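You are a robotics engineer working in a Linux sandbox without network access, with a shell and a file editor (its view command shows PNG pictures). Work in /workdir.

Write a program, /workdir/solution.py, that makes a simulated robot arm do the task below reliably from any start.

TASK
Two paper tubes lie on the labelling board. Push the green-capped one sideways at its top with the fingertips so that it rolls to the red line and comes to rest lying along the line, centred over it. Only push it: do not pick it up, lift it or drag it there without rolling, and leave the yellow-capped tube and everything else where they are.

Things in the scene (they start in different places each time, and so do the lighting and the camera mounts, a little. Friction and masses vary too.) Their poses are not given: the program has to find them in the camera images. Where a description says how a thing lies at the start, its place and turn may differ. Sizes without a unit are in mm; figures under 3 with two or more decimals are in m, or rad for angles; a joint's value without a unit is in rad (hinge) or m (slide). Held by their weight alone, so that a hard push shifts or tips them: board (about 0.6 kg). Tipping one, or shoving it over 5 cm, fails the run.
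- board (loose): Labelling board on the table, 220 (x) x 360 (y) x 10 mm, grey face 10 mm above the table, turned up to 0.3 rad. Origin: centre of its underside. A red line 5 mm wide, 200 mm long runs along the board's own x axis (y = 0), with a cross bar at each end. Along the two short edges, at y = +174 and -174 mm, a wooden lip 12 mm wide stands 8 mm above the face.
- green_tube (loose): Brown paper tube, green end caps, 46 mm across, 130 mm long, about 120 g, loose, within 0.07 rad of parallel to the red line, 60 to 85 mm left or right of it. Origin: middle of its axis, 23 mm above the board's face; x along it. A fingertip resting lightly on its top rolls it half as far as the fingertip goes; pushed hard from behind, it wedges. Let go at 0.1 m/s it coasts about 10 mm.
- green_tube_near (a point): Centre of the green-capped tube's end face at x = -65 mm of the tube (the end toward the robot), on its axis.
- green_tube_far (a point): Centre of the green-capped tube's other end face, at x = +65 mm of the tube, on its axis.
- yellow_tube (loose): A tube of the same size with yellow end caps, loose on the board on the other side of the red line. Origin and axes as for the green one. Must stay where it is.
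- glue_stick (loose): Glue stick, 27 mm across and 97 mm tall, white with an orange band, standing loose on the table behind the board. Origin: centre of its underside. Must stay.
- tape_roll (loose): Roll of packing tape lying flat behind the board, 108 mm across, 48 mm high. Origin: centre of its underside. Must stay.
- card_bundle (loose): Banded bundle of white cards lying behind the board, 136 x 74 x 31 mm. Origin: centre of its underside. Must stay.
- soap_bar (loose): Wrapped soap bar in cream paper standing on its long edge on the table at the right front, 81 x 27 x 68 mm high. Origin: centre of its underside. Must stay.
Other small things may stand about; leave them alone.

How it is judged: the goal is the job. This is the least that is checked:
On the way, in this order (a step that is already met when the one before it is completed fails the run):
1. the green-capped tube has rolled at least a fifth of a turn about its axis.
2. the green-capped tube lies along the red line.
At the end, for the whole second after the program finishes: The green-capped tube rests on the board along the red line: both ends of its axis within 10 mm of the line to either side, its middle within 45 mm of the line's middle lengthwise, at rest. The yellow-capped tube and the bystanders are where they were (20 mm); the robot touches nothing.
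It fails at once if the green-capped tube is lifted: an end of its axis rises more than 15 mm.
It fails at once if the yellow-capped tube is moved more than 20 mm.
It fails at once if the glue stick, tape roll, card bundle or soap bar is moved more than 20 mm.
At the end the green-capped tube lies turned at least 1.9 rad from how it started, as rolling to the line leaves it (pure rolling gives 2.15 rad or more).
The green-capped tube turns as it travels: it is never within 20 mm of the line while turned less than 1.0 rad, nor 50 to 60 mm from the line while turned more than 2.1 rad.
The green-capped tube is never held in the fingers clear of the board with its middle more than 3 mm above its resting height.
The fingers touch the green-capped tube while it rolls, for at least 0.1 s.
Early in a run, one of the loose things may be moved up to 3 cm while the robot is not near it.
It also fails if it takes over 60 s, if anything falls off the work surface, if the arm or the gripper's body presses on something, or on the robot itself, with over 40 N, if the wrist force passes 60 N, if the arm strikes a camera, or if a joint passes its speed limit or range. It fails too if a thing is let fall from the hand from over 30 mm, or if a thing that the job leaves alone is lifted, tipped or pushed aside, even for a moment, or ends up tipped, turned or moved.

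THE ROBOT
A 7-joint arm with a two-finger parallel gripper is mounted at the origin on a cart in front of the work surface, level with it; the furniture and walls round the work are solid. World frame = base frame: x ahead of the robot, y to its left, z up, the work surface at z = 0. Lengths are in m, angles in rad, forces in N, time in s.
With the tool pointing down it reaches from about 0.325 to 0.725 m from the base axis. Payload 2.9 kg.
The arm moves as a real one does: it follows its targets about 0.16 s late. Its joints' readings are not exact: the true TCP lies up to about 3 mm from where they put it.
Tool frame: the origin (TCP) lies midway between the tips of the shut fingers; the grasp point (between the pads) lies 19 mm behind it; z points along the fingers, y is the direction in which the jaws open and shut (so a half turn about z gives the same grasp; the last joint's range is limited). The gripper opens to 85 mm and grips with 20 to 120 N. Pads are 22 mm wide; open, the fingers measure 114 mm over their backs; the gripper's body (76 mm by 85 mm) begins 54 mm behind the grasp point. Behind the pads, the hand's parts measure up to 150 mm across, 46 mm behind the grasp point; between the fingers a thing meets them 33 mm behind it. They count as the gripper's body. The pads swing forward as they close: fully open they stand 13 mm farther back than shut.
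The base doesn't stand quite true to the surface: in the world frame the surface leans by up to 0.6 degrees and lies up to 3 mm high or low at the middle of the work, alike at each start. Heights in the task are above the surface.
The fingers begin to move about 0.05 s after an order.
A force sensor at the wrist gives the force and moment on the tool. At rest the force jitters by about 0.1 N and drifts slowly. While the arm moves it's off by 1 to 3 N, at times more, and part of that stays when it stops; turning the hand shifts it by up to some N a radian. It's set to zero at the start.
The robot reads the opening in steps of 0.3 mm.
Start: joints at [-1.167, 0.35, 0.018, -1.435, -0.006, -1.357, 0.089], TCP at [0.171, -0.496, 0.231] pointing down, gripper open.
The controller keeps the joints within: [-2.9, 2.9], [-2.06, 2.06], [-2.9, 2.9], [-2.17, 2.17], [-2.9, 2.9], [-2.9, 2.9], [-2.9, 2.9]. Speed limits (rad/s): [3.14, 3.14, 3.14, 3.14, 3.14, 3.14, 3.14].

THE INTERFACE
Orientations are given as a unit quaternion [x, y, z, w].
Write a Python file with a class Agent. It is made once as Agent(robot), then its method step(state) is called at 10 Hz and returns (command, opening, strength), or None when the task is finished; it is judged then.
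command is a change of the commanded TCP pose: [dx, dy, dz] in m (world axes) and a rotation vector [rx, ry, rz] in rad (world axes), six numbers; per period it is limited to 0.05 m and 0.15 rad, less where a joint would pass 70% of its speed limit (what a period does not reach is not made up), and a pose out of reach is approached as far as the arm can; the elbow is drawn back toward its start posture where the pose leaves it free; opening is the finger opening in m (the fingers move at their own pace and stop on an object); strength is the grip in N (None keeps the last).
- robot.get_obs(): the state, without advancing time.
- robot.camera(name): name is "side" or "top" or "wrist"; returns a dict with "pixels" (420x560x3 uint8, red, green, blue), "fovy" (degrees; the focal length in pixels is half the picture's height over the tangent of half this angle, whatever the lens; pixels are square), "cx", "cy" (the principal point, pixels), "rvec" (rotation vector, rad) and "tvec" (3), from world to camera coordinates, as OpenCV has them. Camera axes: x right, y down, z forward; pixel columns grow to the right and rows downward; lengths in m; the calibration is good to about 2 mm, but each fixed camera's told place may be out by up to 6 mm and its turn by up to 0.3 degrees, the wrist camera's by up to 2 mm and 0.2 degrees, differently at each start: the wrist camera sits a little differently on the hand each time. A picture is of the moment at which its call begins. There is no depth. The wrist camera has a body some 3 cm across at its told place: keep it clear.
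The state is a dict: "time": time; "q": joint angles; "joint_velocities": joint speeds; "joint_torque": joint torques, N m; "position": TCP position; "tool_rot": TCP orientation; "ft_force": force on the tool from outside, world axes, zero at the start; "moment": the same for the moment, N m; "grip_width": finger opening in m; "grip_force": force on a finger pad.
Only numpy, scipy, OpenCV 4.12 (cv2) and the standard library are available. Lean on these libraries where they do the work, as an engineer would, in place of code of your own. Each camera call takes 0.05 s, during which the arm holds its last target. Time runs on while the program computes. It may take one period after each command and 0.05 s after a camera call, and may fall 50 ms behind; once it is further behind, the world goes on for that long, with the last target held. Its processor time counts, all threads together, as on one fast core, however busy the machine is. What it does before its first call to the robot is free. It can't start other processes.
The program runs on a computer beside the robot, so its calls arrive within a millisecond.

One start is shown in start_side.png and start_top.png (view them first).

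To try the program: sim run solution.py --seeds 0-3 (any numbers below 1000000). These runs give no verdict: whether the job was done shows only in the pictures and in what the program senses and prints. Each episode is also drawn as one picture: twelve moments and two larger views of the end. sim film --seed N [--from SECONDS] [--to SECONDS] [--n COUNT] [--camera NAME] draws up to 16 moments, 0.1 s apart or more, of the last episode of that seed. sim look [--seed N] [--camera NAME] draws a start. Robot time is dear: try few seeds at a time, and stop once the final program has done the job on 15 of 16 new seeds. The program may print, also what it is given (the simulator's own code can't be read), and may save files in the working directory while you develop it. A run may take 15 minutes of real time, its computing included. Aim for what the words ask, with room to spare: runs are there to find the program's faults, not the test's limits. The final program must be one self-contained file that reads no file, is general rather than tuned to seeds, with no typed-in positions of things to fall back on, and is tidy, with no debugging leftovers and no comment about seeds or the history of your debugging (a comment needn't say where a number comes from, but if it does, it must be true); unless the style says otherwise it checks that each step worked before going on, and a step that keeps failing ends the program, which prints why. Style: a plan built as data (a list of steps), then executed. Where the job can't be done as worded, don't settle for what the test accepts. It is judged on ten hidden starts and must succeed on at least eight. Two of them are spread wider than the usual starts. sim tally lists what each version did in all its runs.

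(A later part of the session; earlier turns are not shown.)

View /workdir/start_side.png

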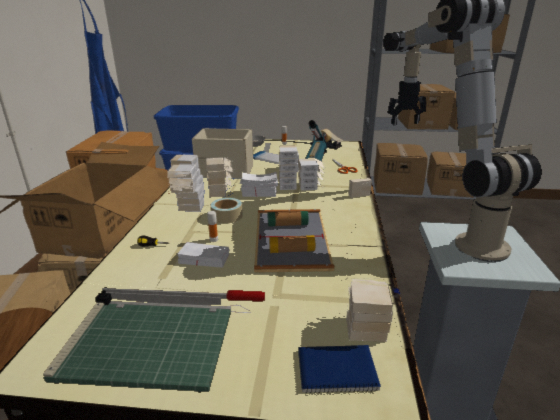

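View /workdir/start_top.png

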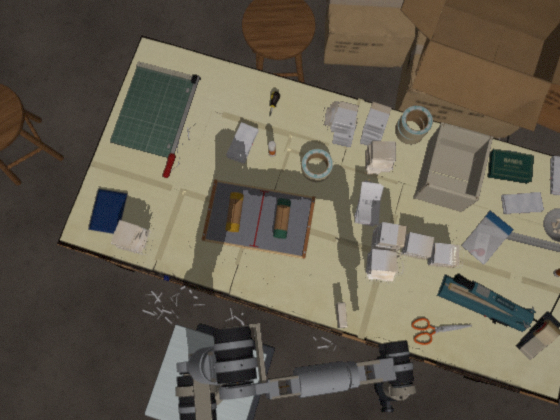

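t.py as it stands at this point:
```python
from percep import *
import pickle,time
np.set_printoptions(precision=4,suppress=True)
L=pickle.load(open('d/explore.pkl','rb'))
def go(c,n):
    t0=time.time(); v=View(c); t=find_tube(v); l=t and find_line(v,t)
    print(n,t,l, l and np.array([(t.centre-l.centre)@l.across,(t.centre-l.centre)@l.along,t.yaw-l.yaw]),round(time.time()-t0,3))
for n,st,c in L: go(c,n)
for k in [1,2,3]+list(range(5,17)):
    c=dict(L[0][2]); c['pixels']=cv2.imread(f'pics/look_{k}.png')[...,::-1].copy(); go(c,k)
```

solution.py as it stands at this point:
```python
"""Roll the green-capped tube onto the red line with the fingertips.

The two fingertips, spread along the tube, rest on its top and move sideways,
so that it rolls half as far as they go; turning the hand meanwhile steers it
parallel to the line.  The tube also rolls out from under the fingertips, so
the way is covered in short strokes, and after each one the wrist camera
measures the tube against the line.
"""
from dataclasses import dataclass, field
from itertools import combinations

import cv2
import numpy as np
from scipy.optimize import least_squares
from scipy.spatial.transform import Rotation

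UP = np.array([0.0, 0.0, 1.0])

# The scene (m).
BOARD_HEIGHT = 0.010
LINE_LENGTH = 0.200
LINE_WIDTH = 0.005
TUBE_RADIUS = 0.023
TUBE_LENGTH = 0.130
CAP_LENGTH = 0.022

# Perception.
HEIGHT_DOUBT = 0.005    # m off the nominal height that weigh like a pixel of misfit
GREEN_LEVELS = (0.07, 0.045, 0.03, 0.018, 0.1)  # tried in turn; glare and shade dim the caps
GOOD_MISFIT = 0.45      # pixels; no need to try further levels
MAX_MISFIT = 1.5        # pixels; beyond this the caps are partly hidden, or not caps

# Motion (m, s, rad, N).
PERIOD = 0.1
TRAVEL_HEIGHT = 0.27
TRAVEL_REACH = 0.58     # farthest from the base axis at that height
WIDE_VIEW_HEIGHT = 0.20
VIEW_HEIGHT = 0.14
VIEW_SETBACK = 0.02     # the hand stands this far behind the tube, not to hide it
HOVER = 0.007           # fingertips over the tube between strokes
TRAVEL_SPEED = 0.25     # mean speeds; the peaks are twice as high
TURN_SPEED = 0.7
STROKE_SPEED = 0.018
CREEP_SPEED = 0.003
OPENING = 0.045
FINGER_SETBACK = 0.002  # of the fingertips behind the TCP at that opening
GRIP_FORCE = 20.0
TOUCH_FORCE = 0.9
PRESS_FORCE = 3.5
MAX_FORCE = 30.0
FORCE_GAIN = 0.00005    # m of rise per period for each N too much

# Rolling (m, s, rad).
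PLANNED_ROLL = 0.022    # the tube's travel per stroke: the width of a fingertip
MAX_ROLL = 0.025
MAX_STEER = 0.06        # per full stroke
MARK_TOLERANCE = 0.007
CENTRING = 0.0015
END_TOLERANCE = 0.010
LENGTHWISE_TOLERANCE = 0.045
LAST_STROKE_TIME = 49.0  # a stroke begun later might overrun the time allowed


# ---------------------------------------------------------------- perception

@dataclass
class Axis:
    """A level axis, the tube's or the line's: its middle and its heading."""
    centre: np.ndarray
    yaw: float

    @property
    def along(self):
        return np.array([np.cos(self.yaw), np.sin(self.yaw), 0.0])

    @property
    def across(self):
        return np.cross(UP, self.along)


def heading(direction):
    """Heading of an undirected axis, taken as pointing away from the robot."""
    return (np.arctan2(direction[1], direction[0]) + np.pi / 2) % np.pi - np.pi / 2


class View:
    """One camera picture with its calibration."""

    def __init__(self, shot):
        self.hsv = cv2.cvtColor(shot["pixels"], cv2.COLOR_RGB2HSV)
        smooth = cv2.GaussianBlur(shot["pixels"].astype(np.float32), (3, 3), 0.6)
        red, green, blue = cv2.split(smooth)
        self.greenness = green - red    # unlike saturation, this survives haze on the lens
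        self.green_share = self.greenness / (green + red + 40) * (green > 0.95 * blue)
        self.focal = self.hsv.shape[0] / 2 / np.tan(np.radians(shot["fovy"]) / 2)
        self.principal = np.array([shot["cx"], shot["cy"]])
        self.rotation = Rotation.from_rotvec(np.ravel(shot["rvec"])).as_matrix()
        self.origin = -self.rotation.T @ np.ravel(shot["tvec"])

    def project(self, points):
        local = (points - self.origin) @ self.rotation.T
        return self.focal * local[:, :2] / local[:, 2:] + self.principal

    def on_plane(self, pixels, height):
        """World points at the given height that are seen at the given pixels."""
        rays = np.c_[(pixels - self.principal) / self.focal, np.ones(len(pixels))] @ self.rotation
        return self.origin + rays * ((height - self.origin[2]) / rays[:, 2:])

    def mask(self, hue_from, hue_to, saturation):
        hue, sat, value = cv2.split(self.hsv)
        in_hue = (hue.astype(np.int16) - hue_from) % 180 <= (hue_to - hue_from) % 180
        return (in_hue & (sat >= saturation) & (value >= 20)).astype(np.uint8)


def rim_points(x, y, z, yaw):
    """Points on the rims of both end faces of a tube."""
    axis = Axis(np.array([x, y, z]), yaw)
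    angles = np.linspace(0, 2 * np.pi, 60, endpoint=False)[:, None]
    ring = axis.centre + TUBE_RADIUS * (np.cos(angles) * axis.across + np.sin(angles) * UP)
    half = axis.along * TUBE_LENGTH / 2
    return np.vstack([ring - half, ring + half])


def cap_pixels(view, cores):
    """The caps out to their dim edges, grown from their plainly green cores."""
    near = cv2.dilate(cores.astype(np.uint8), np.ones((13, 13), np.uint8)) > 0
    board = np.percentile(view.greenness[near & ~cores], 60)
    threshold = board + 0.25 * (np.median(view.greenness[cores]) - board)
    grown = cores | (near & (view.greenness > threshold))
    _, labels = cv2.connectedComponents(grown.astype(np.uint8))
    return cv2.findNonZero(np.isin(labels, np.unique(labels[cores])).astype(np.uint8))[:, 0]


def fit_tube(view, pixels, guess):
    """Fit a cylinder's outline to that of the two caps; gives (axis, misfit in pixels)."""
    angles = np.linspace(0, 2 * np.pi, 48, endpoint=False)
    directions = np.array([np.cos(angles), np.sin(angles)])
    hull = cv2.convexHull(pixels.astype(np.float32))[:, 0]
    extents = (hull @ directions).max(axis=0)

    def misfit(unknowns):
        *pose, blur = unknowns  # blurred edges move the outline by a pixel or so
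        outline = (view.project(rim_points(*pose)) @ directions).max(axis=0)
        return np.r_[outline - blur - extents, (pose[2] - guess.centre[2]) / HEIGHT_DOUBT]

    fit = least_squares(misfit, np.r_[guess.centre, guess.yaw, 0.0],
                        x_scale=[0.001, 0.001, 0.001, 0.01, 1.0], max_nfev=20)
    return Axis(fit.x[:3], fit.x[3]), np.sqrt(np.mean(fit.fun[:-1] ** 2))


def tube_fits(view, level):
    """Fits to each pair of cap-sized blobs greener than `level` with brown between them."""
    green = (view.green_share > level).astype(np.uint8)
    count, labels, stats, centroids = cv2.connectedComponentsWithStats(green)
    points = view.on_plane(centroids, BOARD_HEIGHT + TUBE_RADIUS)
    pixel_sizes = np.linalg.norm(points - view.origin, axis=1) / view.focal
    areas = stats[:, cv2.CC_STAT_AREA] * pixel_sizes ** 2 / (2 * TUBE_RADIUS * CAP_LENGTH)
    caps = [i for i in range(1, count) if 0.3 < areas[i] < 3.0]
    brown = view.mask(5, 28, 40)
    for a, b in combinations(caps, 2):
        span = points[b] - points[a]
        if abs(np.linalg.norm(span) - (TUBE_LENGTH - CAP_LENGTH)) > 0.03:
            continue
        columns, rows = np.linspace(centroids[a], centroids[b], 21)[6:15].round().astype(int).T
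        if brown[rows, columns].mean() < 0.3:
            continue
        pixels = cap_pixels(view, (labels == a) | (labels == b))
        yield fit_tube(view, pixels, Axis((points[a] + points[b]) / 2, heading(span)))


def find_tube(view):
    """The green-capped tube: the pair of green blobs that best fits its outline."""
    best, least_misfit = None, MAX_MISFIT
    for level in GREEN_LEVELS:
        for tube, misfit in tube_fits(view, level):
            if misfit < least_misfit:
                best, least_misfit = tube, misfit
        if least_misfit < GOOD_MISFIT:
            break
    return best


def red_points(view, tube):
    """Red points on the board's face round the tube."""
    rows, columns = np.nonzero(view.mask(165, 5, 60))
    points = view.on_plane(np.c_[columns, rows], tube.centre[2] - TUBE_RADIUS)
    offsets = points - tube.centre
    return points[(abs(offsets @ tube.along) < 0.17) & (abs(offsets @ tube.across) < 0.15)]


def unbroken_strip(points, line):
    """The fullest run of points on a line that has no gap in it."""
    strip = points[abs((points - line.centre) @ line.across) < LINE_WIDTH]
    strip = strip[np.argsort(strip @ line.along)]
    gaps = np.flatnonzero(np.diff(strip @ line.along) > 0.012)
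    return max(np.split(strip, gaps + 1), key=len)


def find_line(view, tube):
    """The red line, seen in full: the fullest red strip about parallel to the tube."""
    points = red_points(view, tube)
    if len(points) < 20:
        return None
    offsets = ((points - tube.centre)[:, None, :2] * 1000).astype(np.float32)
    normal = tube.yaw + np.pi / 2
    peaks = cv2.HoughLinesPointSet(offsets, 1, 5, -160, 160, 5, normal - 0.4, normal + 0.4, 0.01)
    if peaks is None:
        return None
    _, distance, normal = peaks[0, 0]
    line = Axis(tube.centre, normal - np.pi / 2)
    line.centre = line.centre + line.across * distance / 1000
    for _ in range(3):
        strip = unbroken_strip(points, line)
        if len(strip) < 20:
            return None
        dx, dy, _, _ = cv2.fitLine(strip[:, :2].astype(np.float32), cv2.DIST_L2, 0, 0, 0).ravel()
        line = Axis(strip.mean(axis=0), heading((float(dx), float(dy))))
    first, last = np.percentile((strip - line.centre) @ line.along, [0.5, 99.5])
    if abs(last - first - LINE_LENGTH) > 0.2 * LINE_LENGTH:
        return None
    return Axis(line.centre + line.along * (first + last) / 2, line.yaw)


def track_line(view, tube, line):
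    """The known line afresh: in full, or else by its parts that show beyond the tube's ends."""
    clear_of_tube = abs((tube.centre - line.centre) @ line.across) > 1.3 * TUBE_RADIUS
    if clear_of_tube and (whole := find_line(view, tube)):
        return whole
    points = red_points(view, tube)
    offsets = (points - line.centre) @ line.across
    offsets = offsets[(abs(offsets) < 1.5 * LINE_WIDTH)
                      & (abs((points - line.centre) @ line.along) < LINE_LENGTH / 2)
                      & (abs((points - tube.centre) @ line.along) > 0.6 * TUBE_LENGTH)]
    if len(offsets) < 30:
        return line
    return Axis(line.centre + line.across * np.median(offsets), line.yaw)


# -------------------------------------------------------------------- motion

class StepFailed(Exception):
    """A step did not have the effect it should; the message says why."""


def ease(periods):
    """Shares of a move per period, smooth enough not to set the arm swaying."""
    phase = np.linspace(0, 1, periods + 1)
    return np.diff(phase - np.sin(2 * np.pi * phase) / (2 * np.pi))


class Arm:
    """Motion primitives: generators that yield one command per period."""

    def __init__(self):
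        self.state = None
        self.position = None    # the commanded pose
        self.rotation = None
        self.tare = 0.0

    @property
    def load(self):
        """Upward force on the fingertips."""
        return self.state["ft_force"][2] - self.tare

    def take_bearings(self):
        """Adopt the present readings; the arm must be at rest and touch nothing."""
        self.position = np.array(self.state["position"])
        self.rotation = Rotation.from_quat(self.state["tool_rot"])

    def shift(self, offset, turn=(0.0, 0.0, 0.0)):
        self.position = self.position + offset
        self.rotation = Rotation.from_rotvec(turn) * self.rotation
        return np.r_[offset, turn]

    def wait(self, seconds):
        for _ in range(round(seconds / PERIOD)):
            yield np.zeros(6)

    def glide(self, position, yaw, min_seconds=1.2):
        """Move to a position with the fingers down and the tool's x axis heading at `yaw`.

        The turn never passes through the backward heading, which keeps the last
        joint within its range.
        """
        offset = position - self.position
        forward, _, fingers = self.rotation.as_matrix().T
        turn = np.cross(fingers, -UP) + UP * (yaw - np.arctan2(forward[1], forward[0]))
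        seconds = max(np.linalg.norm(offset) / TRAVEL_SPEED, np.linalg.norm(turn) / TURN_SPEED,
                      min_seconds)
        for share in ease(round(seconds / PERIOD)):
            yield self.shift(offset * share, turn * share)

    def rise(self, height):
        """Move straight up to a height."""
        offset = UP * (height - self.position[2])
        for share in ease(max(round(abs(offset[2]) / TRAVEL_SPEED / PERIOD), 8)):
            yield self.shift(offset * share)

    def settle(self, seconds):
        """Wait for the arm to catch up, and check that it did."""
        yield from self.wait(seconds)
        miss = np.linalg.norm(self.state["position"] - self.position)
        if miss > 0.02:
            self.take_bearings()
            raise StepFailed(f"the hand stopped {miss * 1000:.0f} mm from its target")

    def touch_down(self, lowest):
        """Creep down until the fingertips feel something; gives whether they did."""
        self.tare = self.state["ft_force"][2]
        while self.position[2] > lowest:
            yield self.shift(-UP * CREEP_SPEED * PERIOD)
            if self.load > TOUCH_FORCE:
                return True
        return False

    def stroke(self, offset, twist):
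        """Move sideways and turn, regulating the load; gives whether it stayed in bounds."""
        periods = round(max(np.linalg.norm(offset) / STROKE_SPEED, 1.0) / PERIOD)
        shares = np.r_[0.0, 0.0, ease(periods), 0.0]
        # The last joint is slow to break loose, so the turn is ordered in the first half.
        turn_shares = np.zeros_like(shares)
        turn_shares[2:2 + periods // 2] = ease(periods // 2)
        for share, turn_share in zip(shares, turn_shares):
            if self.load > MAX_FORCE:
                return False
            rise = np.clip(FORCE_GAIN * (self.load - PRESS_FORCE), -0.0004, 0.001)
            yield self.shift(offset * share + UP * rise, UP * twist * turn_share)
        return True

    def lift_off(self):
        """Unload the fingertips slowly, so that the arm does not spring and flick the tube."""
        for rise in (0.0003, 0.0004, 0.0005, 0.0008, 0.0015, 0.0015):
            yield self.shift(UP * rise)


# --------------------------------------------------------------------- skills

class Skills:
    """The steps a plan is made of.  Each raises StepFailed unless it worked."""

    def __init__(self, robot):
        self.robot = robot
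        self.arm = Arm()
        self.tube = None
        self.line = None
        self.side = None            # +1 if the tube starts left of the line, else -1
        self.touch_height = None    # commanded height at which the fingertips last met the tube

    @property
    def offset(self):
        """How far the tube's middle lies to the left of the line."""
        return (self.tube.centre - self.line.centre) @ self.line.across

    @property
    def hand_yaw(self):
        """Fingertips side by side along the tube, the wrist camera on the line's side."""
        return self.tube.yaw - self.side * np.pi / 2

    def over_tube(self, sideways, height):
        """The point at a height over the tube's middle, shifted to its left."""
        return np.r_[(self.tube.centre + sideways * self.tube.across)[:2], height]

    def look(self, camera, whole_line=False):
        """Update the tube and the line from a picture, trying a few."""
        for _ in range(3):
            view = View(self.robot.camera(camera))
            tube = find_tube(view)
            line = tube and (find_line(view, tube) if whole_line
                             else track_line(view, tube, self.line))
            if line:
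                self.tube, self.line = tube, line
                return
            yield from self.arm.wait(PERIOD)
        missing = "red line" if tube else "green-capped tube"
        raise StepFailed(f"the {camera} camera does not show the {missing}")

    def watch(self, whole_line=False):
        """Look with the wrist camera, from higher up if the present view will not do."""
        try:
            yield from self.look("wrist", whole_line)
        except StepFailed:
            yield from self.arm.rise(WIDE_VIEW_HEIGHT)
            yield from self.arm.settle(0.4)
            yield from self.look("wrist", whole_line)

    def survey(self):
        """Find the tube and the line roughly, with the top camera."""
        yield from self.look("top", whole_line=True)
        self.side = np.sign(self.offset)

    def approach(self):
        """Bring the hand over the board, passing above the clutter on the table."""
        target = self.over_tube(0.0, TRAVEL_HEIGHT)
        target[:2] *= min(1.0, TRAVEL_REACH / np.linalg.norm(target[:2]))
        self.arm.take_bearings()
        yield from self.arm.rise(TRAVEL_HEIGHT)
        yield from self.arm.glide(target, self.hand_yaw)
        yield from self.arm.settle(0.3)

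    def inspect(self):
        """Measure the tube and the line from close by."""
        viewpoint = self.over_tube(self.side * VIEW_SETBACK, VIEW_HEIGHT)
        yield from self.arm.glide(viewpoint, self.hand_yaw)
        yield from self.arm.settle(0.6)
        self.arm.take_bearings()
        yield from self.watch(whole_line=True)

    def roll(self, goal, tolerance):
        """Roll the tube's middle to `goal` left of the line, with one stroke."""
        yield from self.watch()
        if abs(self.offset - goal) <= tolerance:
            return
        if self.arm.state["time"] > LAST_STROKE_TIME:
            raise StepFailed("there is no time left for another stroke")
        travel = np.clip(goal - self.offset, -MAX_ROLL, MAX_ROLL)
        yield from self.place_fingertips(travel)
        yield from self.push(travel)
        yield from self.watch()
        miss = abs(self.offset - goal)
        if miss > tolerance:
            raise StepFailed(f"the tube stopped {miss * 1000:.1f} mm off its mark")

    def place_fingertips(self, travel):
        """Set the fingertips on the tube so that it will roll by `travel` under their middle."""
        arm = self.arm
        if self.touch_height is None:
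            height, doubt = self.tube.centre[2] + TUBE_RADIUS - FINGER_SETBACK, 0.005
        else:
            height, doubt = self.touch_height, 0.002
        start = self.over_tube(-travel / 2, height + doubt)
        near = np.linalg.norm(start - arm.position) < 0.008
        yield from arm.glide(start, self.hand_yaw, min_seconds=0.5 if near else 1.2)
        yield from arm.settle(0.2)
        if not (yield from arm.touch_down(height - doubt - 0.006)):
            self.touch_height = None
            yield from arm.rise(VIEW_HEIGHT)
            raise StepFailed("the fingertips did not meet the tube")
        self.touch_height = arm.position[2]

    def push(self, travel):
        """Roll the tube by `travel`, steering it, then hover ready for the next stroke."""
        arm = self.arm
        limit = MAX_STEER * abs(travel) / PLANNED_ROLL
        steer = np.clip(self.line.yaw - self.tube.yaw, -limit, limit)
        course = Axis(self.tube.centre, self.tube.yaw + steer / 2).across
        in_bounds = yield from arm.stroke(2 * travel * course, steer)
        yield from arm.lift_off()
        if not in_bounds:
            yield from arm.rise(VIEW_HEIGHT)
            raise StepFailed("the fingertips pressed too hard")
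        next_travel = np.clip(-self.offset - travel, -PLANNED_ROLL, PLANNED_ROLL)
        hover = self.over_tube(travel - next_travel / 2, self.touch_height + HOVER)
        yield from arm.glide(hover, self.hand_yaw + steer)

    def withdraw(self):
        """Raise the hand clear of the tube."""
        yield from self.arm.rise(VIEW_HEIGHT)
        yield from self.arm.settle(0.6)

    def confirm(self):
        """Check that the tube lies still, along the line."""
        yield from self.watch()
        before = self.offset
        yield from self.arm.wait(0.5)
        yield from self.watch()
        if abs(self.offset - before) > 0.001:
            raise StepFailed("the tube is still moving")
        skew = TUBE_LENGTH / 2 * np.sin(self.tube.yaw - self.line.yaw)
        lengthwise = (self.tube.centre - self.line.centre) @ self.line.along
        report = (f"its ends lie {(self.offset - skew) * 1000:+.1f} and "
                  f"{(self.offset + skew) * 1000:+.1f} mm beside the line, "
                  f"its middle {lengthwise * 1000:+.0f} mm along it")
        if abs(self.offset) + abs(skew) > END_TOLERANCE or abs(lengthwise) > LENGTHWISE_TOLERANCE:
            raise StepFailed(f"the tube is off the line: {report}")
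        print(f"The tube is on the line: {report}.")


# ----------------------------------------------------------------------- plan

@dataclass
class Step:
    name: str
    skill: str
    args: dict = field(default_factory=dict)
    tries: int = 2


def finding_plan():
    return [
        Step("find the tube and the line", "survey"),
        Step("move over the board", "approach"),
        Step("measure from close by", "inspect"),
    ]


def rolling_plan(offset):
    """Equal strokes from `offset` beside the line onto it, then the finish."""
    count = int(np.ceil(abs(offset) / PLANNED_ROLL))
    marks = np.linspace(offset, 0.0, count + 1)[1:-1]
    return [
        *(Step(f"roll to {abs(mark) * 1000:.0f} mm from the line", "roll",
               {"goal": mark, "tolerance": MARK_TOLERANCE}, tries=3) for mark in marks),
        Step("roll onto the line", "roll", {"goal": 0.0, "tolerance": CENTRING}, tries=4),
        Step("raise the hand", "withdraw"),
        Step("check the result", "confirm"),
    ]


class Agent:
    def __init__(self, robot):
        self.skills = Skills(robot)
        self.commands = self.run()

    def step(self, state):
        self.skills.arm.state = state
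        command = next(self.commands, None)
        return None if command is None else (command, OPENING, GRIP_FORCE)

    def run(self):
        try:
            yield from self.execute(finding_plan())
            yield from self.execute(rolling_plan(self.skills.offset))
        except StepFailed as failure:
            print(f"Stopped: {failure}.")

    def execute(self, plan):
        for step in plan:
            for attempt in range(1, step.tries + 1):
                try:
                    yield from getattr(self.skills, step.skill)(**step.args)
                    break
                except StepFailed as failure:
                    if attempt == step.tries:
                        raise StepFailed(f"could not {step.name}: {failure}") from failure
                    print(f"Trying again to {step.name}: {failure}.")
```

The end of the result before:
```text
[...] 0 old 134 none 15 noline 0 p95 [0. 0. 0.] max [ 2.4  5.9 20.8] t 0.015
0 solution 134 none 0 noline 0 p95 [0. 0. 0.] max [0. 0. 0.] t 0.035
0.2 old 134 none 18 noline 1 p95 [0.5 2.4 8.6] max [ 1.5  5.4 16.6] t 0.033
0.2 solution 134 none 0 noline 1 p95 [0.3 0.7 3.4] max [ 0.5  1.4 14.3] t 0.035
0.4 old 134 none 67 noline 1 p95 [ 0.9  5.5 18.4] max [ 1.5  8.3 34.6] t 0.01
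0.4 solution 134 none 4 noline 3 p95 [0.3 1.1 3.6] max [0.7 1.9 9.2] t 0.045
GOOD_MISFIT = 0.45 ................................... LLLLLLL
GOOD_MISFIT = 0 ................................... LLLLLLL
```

```bash
cd /workdir; cat > red.py <<'E'
import pickle,glob,numpy as np,cv2
src=open('solution.py').read()
def haze(c,a,rng):
    im=c['pixels'].astype(np.float32); y,x=np.mgrid[:420,:560]; cx,cy=rng.uniform(180,380),rng.uniform(100,280)
    w=(a*np.exp(-((x-cx)**2+(y-cy)**2)/2/110**2))[...,None]
    c=dict(c); c['pixels']=np.clip(im*(1-w)+w*np.array([215,210,190])+rng.normal(0,1,im.shape),0,255).astype(np.uint8); return c
E0=pickle.load(open('d/explore.pkl','rb'))
def shot(base,k):
    c=dict(base); c['pixels']=cv2.imread(f'pics/look_{k}.png')[...,::-1].copy(); return c
top=[shot(E0[0][2],k) for k in [1,2,3]+list(range(5,37))]
wr=[pickle.load(open(f,'rb'))[0][1][2] for f in sorted(glob.glob('d/run_*'))]
for a in (0,.25,.45):
  for h,s in ((5,60),(5,40),(7,60),(7,40),(9,40)):
    M={}; exec(src.replace("165, 5, 60",f"165, {h}, {s}"),M); rng=np.random.default_rng(1)
    def ok(c):
        v=M['View'](haze(c,a,rng)); t=M['find_tube'](v); l=t and M['find_line'](v,t)
        return 'T' if not t else 'L' if not l else '.' if .055<abs((t.centre-l.centre)@l.across)<.087 else '?'
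    print(a,h,s,''.join(map(ok,top)),''.join(map(ok,wr)))
E
python3 red.py
```

```text
0 5 60 ................................... ...........
0 5 40 ................................... ...........
0 7 60 ................................... ...........
0 7 40 ................................... ...........
0 9 40 ................................... ...........
0.25 5 60 ............L.................L.... ...........
0.25 5 40 ............L.................L.... ...........
0.25 7 60 ................................... ...........
0.25 7 40 ................................... ...........
0.25 9 40 ................................... ...........
0.45 5 60 LL.LLL..LLL.LLLLL.L.LL.LL.L..LLL.L. ...........
0.45 5 40 LL.LLL..LLL.LLL.L.L.LL.LL.L..LLL.L. ...........
0.45 7 60 .........LL.L.......L.........L..L. ...........
0.45 7 40 .........LL.L.......L.........L..L. ...........
0.45 9 40 ................................... ...........
```

```bash
cd /workdir; python3 - <<'E'
s=open('solution.py').read()
def rep(a,b):
    global s
    assert s.count(a)==1,a
    s=s.replace(a,b)
rep("GOOD_MISFIT =","RED_HUE_LIMITS = (5, 9)  # strict first, to keep the wooden lips out; glare needs more\nGOOD_MISFIT =")
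rep("def red_points(view, tube):","def red_points(view, tube, hue_limit):")
rep("view.mask(165, 5, 60)","view.mask(165, hue_limit, 50)")
rep('''def find_line(view, tube):
    """The red line, seen in full: the fullest red strip about parallel to the tube."""
    points = red_points(view, tube)
''','''def fit_line(points, tube):
    """The fullest strip of the points about parallel to the tube, if as long as the line."""
''')
rep('''def track_line(''','''def find_line(view, tube):
    """The red line, seen in full."""
    for hue_limit in RED_HUE_LIMITS:
        if line := fit_line(red_points(view, tube, hue_limit), tube):
            return line
    return None


def track_line(''')
rep("    points = red_points(view, tube)\n","    points = red_points(view, tube, RED_HUE_LIMITS[-1])\n")
open('solution.py','w').write(s)
E
sed -i 's/for h,s in .*/for h,s in ((0,0),):/' red.py; python3 red.py; python3 - <<'E'
import pickle,glob,numpy as np,old,solution
d=[]
for f in sorted(glob.glob('/workdir/d/run_*')):
    L=pickle.load(open(f,'rb'))[0]; ls={}
    for i,(n,st,c) in enumerate(L[1:]):
        t=solution.find_tube(solution.View(c)); o=[]
        for M in (old,solution):
            v=M.View(c); ls[M]=l=M.track_line(v,t,ls[M]) if i else M.find_line(v,t); o.append((t.centre-l.centre)@l.across)
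        d.append(o[0]-o[1])
print(np.abs(d).max()*1e3)
E
awk 'length>100' solution.py; sim run solution.py --seeds 200-207
```

```text
0 0 0 ................................... ...........
0.25 0 0 ................................... ...........
0.45 0 0 ................................... ...........
0.856208678368088
seed 200: ran (34.3 s)
  peaks (forces smoothed over 0.04 s; joint_speed as a share of its limit): {'wrist_N': 18.14, 'joint_speed': 0.5}
  printed:
    The tube is on the line: its ends lie -1.0 and -0.2 mm beside the line, its middle +2 mm along it.
seed 201: ran (34.5 s)
  peaks (forces smoothed over 0.04 s; joint_speed as a share of its limit): {'wrist_N': 9.18, 'joint_speed': 0.44}
  printed:
    The tube is on the line: its ends lie +0.1 and +0.2 mm beside the line, its middle +6 mm along it.
seed 202: ran (31.3 s)
  peaks (forces smoothed over 0.04 s; joint_speed as a share of its limit): {'wrist_N': 18.91, 'joint_speed': 0.24}
  printed:
    The tube is on the line: its ends lie -0.2 and +0.5 mm beside the line, its middle -10 mm along it.
seed 203: ran (35.1 s)
  peaks (forces smoothed over 0.04 s; joint_speed as a share of its limit): {'wrist_N': 22.35, 'joint_speed': 0.5}
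  printed:
    The tube is on the line: its ends lie -0.3 and +1.3 mm beside the line, its middle -8 mm along it.
seed 204: ran (29.8 s)
  peaks (forces smoothed over 0.04 s; joint_speed as a share of its limit): {'wrist_N': 20.62, 'joint_speed': 0.51}
  printed:
    The tube is on the line: its ends lie -0.4 and +0.6 mm beside the line, its middle -20 mm along it.
seed 205: ran (30.0 s)
  peaks (forces smoothed over 0.04 s; joint_speed as a share of its limit): {'wrist_N': 17.16, 'joint_speed': 0.51}
  printed:
    The tube is on the line: its ends lie +0.1 and +1.7 mm beside the line, its middle -6 mm along it.
seed 206: ran (36.3 s)
  peaks (forces smoothed over 0.04 s; joint_speed as a share of its limit): {'wrist_N': 12.32, 'joint_speed': 0.23}
  printed:
    Trying again to roll onto the line: the tube stopped 5.1 mm off its mark.
    The tube is on the line: its ends lie +0.1 and -1.0 mm beside the line, its middle +0 mm along it.
seed 207: ran (30.7 s)
  peaks (forces smoothed over 0.04 s; joint_speed as a share of its limit): {'wrist_N': 6.88, 'joint_speed': 0.22}
  printed:
    The tube is on the line: its ends lie +0.3 and +0.1 mm beside the line, its middle +4 mm along it.
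seed 200 drawn, picture: /workdir/pics/film_29_200.png
seed 201 drawn, picture: /workdir/pics/film_29_201.png
seed 202 drawn, picture: /workdir/pics/film_29_202.png
seed 203 drawn, picture: /workdir/pics/film_29_203.png
seed 204 drawn, picture: /workdir/pics/film_29_204.png
seed 205 drawn, picture: /workdir/pics/film_29_205.png
seed 206 drawn, picture: /workdir/pics/film_29_206.png
seed 207 drawn, picture: /workdir/pics/film_29_207.png
8 run
```

```bash
cd /workdir; sim run solution.py --seeds 208-215; python3 - <<'E'
import cv2,glob,numpy as np
W=[];T=[]
for s in range(200,216):
    im=cv2.imread(glob.glob(f'pics/film_*_{s}.png')[-1])
    w=cv2.resize(im[675:,:600],(440,330),interpolation=cv2.INTER_AREA); cv2.putText(w,str(s),(5,320),0,.8,(0,0,255),2); W.append(w)
    T.append(np.vstack([cv2.resize(im[k*225+70:k*225+170,c*300+70:c*300+210],(420,300),interpolation=cv2.INTER_CUBIC)[30:250] for k,c in ((0,0),(2,3))]))
g=lambda W:np.vstack([np.hstack(W[i:i+4]) for i in range(0,16,4)])
cv2.imwrite('m.png',g(W)); cv2.imwrite('a.png',g(T))
E
```

View /workdir/m.png

View /workdir/a.png

```text
seed 208: ran (37.3 s)
  peaks (forces smoothed over 0.04 s; joint_speed as a share of its limit): {'wrist_N': 11.38, 'joint_speed': 0.22}
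  printed:
    The tube is on the line: its ends lie -0.7 and -1.3 mm beside the line, its middle -12 mm along it.
seed 209: ran (36.2 s)
  peaks (forces smoothed over 0.04 s; joint_speed as a share of its limit): {'wrist_N': 11.9, 'joint_speed': 0.24}
  printed:
    The tube is on the line: its ends lie -1.1 and -1.9 mm beside the line, its middle -19 mm along it.
seed 210: ran (35.1 s)
  peaks (forces smoothed over 0.04 s; joint_speed as a share of its limit): {'wrist_N': 16.84, 'joint_speed': 0.27}
  printed:
    The tube is on the line: its ends lie +0.1 and +0.3 mm beside the line, its middle +12 mm along it.
seed 211: ran (35.2 s)
  peaks (forces smoothed over 0.04 s; joint_speed as a share of its limit): {'wrist_N': 20.31, 'joint_speed': 0.44}
  printed:
    The tube is on the line: its ends lie -1.3 and -0.4 mm beside the line, its middle -7 mm along it.
seed 212: ran (34.9 s)
  peaks (forces smoothed over 0.04 s; joint_speed as a share of its limit): {'wrist_N': 17.34, 'joint_speed': 0.27}
  printed:
    The tube is on the line: its ends lie -1.3 and +0.4 mm beside the line, its middle -10 mm along it.
seed 213: ran (35.8 s)
  peaks (forces smoothed over 0.04 s; joint_speed as a share of its limit): {'wrist_N': 17.36, 'joint_speed': 0.49}
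  printed:
    The tube is on the line: its ends lie -0.5 and +1.0 mm beside the line, its middle -8 mm along it.
seed 214: ran (35.0 s)
  peaks (forces smoothed over 0.04 s; joint_speed as a share of its limit): {'wrist_N': 17.01, 'joint_speed': 0.27}
  printed:
    The tube is on the line: its ends lie +2.2 and +0.6 mm beside the line, its middle -0 mm along it.
seed 215: ran (40.7 s)
  peaks (forces smoothed over 0.04 s; joint_speed as a share of its limit): {'wrist_N': 12.6, 'joint_speed': 0.41}
  printed:
    Trying again to roll onto the line: the tube stopped 3.4 mm off its mark.
    Trying again to roll onto the line: the tube stopped 1.7 mm off its mark.
    Trying again to roll onto the line: the tube stopped 1.9 mm off its mark.
    Stopped: could not roll onto the line: the tube stopped 2.5 mm off its mark.
seed 208 drawn, picture: /workdir/pics/film_37_208.png
seed 209 drawn, picture: /workdir/pics/film_37_209.png
seed 210 drawn, picture: /workdir/pics/film_37_210.png
seed 211 drawn, picture: /workdir/pics/film_37_211.png
seed 212 drawn, picture: /workdir/pics/film_37_212.png
seed 213 drawn, picture: /workdir/pics/film_37_213.png
seed 214 drawn, picture: /workdir/pics/film_37_214.png
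seed 215 drawn, picture: /workdir/pics/film_37_215.png
8 run
```

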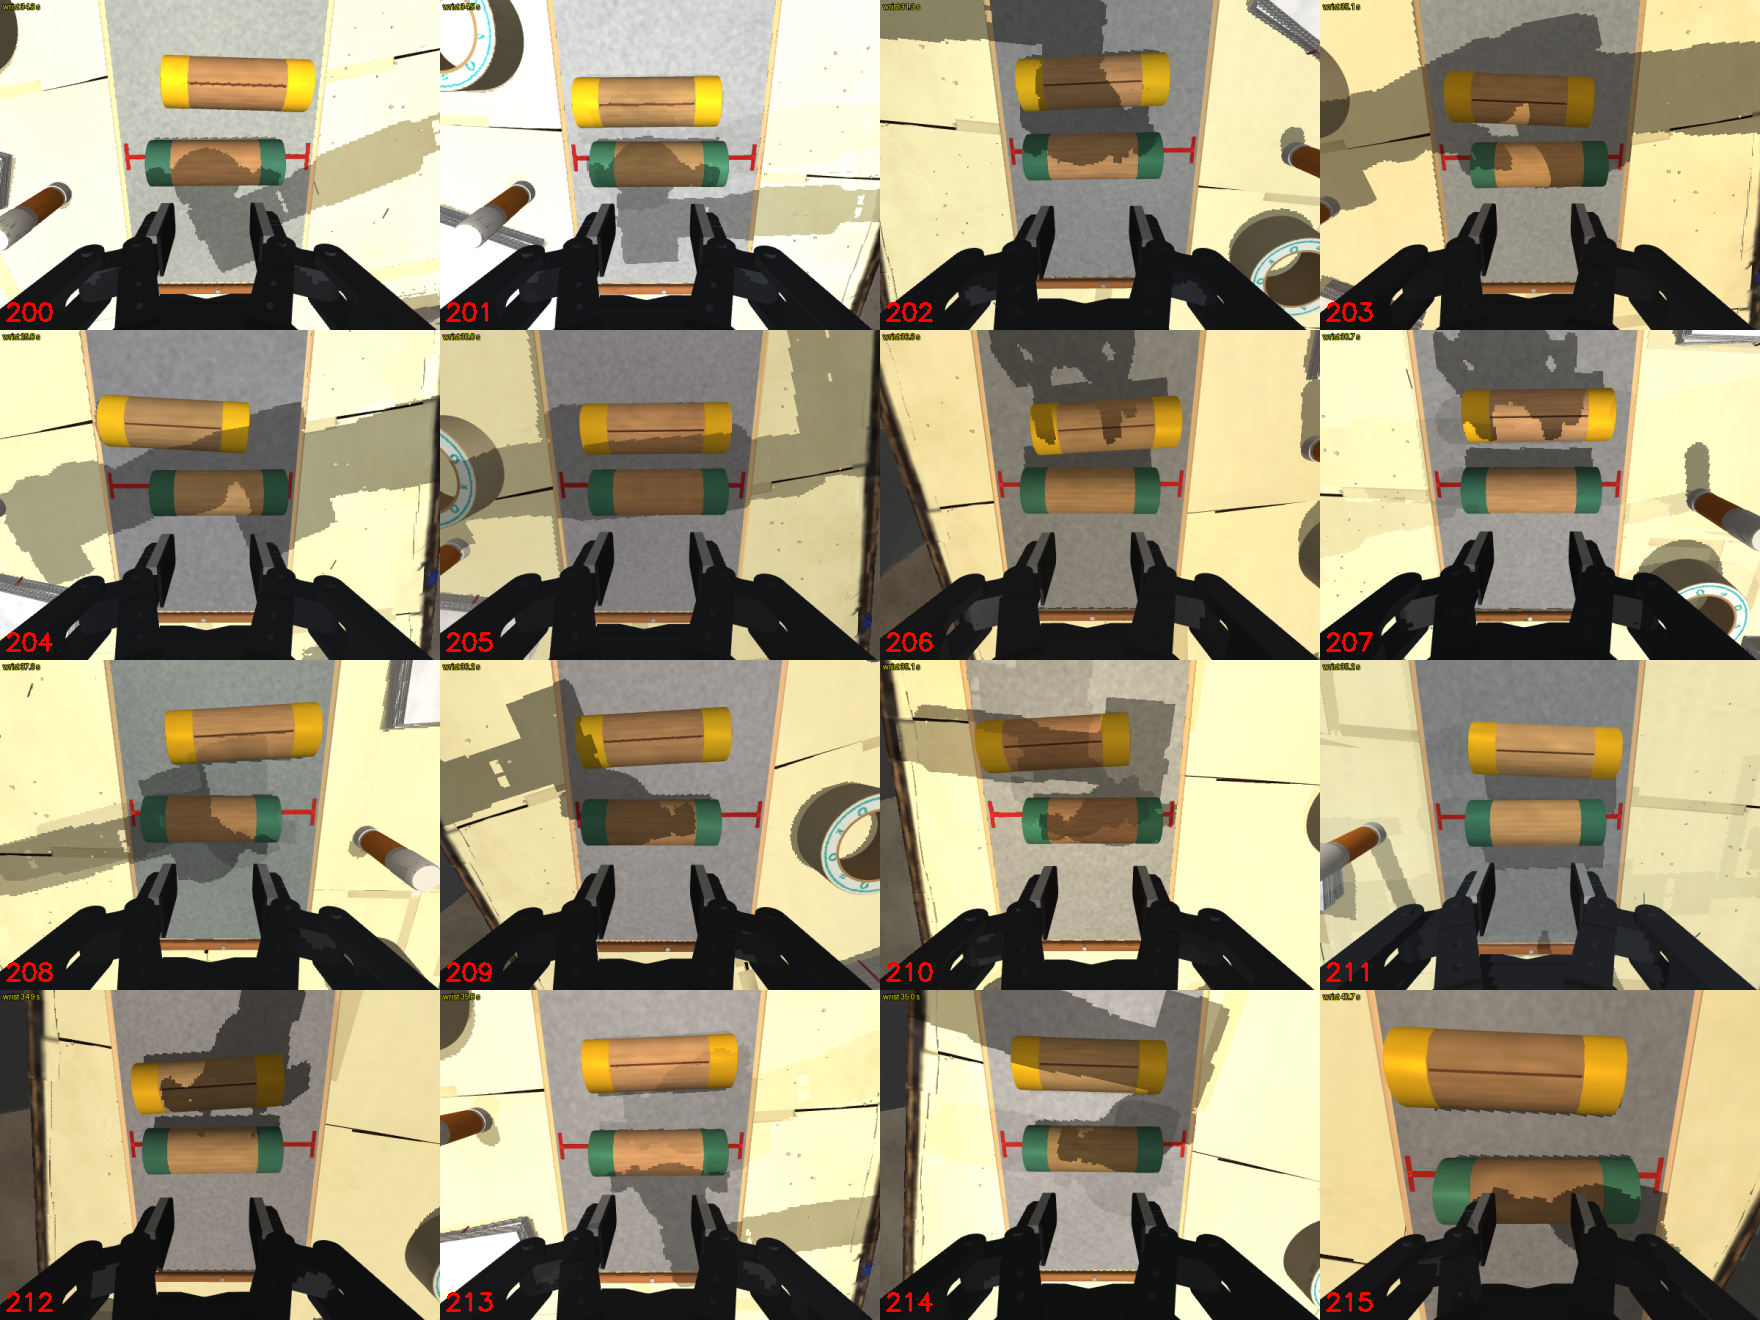

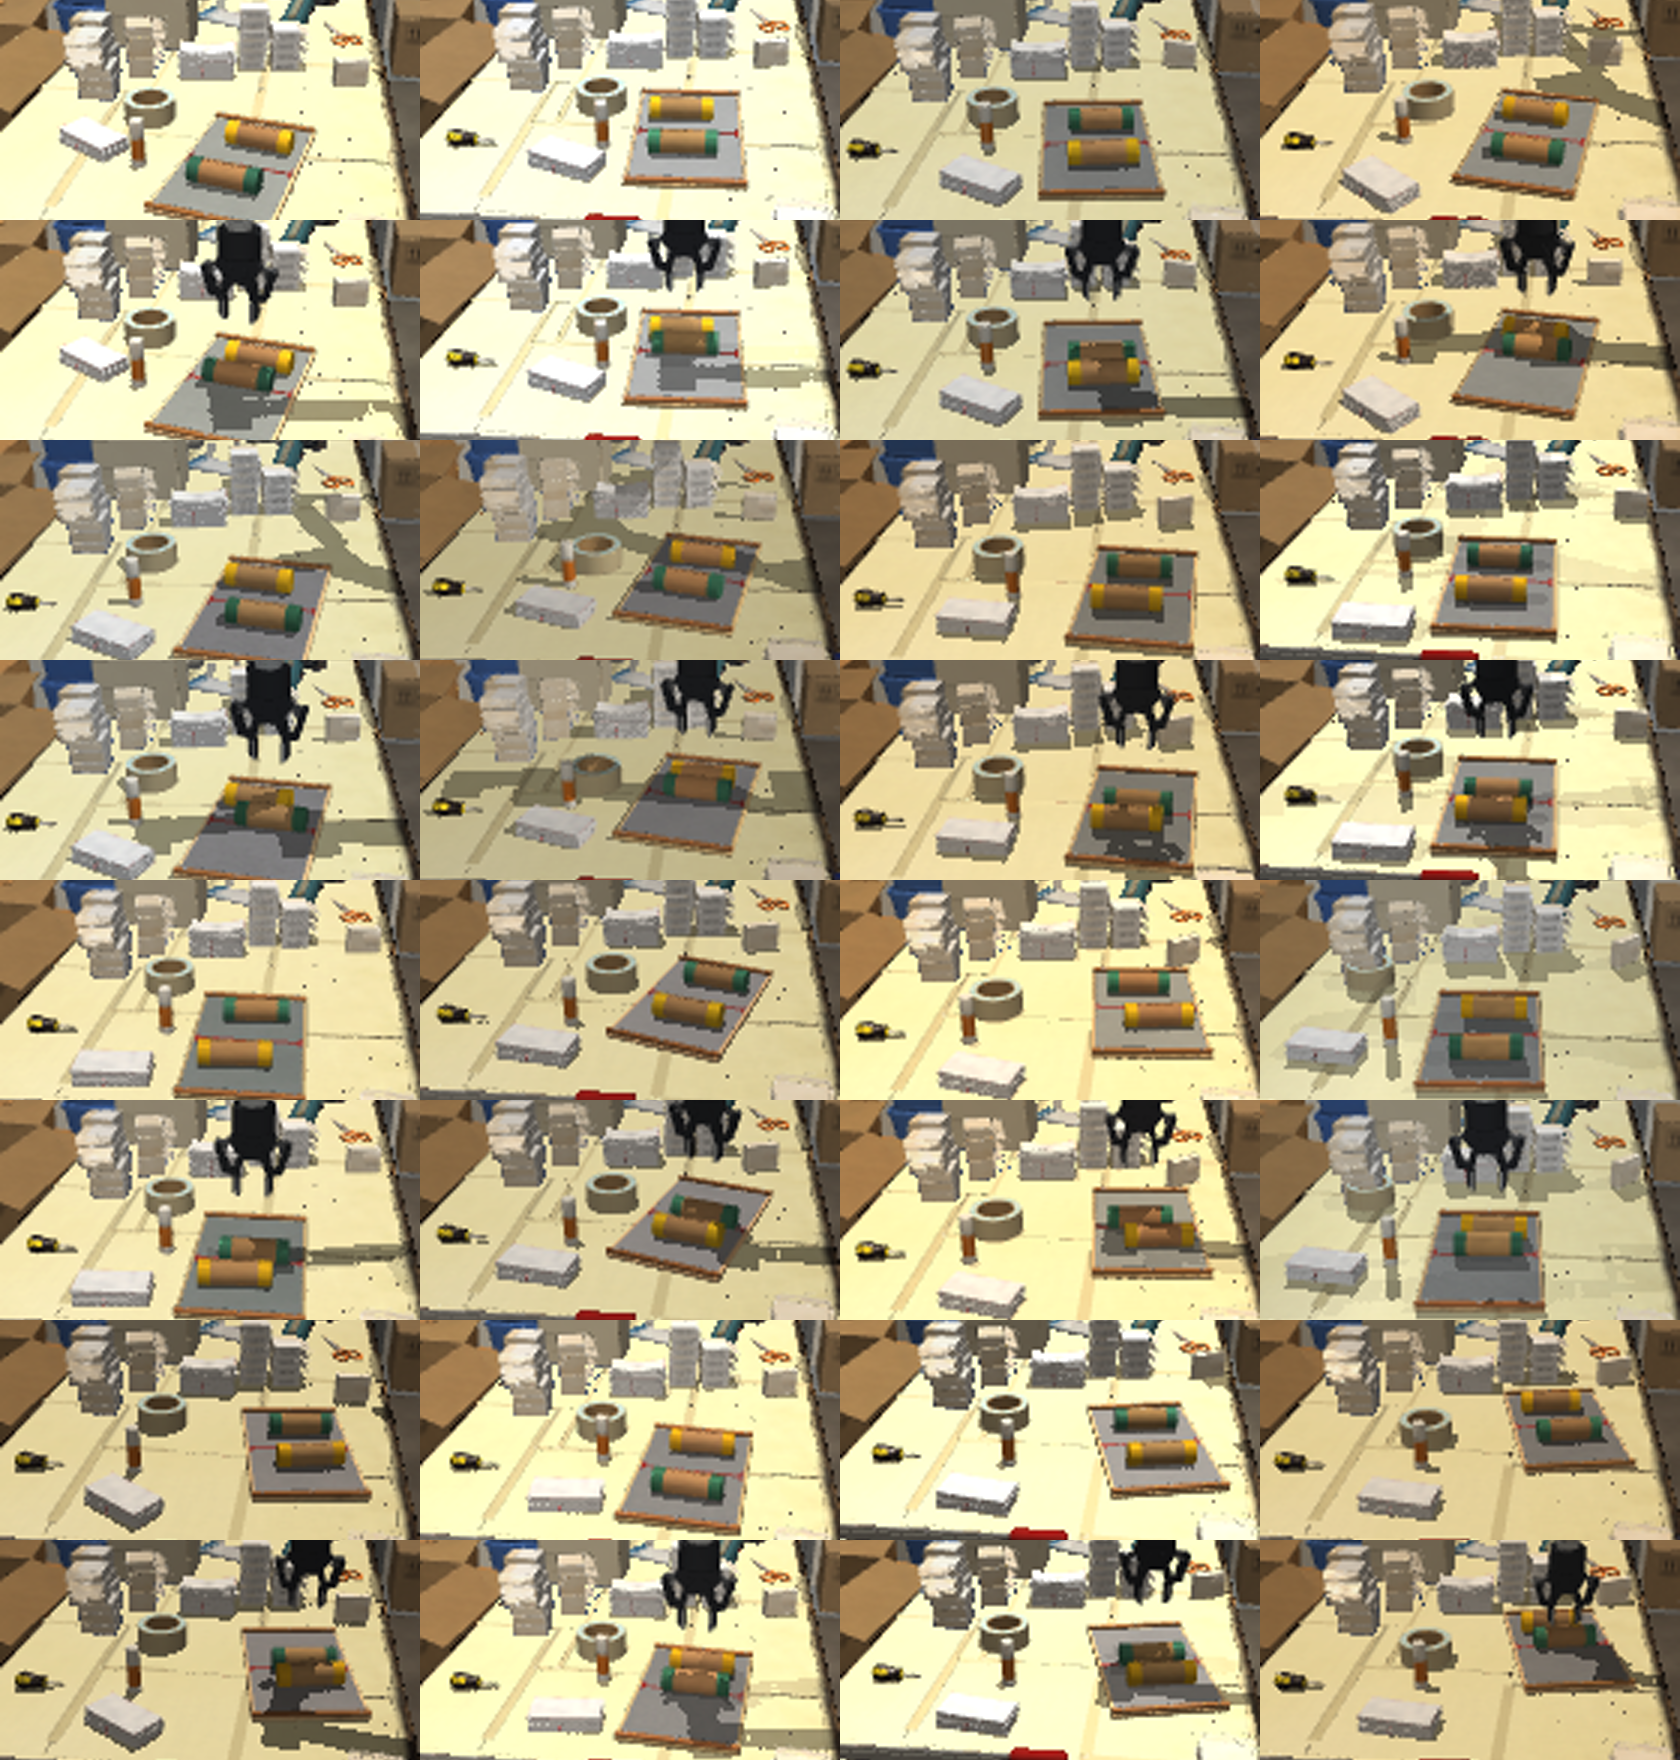

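```bash
cd /workdir; sim film --seed 215 --from 24 --to 40.6 --n 16 --camera wrist; sim tally; mkdir -p dev_files; mv explore.py exp2*.py percep.py motion.py dev.py devA.py devB.py devtail.py old.py t.py tr.py thr.py red.py cmp.py mom.py plot.py shots.py d a.png m.png dev_files/; rm -rf __pycache__; ls; cp $(ls -t pics/* | head -1) /tmp/f.png
```

View /tmp/f.png

```text
picture: /workdir/pics/part_0_215.png
version 1, explore.py: 1 runs, on seeds 1; peak wrist force 3 N, highest fall 0 mm, largest shift of a thing to be left alone 0 mm
version 2, exp2.py: 1 runs, on seeds 1; peak wrist force 24 N, highest fall 0 mm, largest shift of a thing to be left alone 0 mm
version 3, dev.py: 2 runs, on seeds 1,6; peak wrist force 19 N, highest fall 0 mm, largest shift of a thing to be left alone 0 mm
version 4, devA.py: 1 runs, on seeds 5; peak wrist force 18 N, highest fall 0 mm, largest shift of a thing to be left alone 0 mm
version 5, devB.py: 1 runs, on seeds 5; peak wrist force 18 N, highest fall 0 mm, largest shift of a thing to be left alone 0 mm
version 6, dev.py: 4 runs, on seeds 8-11; peak wrist force 20 N, highest fall 0 mm, largest shift of a thing to be left alone 0 mm
version 7, dev.py: 2 runs, on seeds 9-10; peak wrist force 18 N, highest fall 0 mm, largest shift of a thing to be left alone 0 mm
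version 8, solution.py: 8 runs, on seeds 100-107; peak wrist force 22 N, highest fall 0 mm, largest shift of a thing to be left alone 0 mm
version 9, dev.py: 1 runs, on seeds 106; peak wrist force 20 N, highest fall 0 mm, largest shift of a thing to be left alone 0 mm
version 10, solution.py as it stands: 16 runs, on seeds 200-215; peak wrist force 22 N, highest fall 0 mm, largest shift of a thing to be left alone 0 mm
dev_files
pics
solution.py
start_side.png
start_top.png
```

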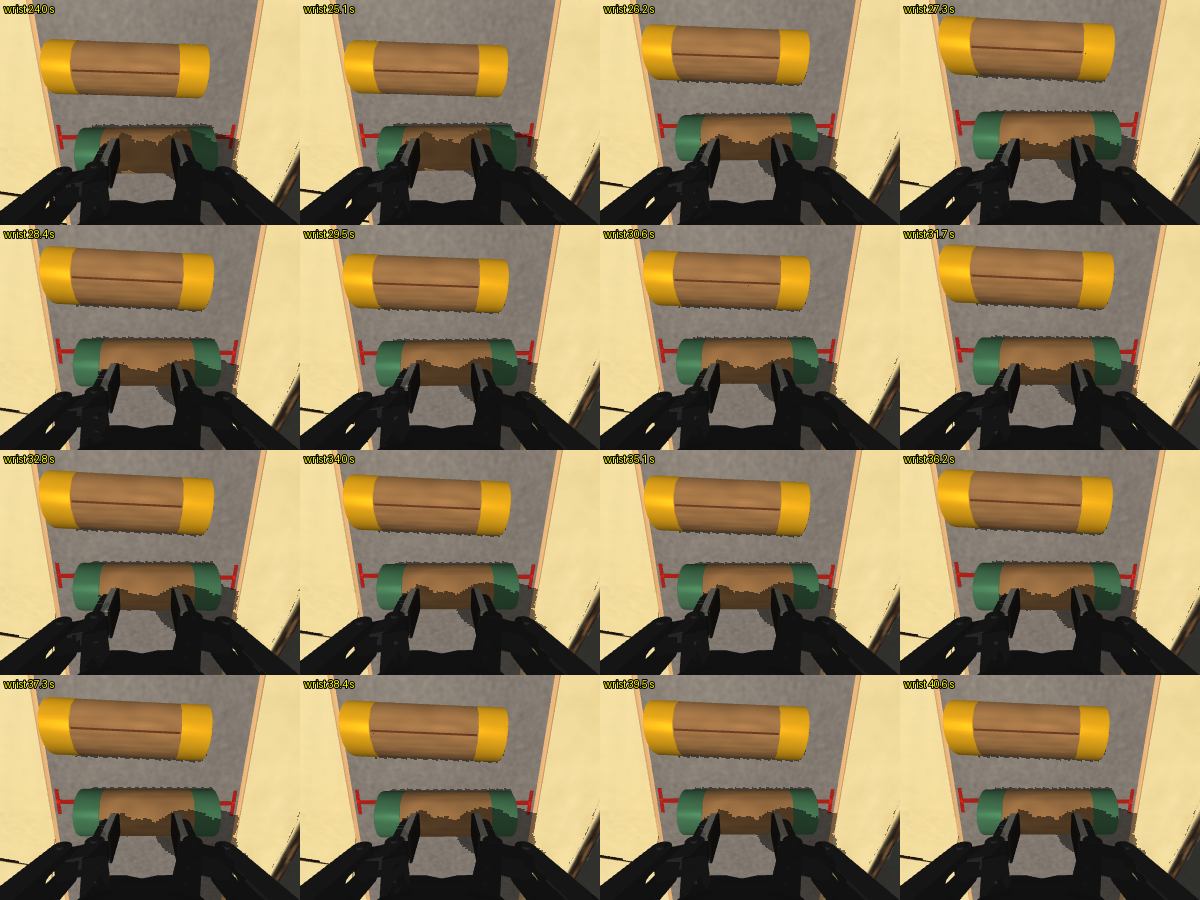

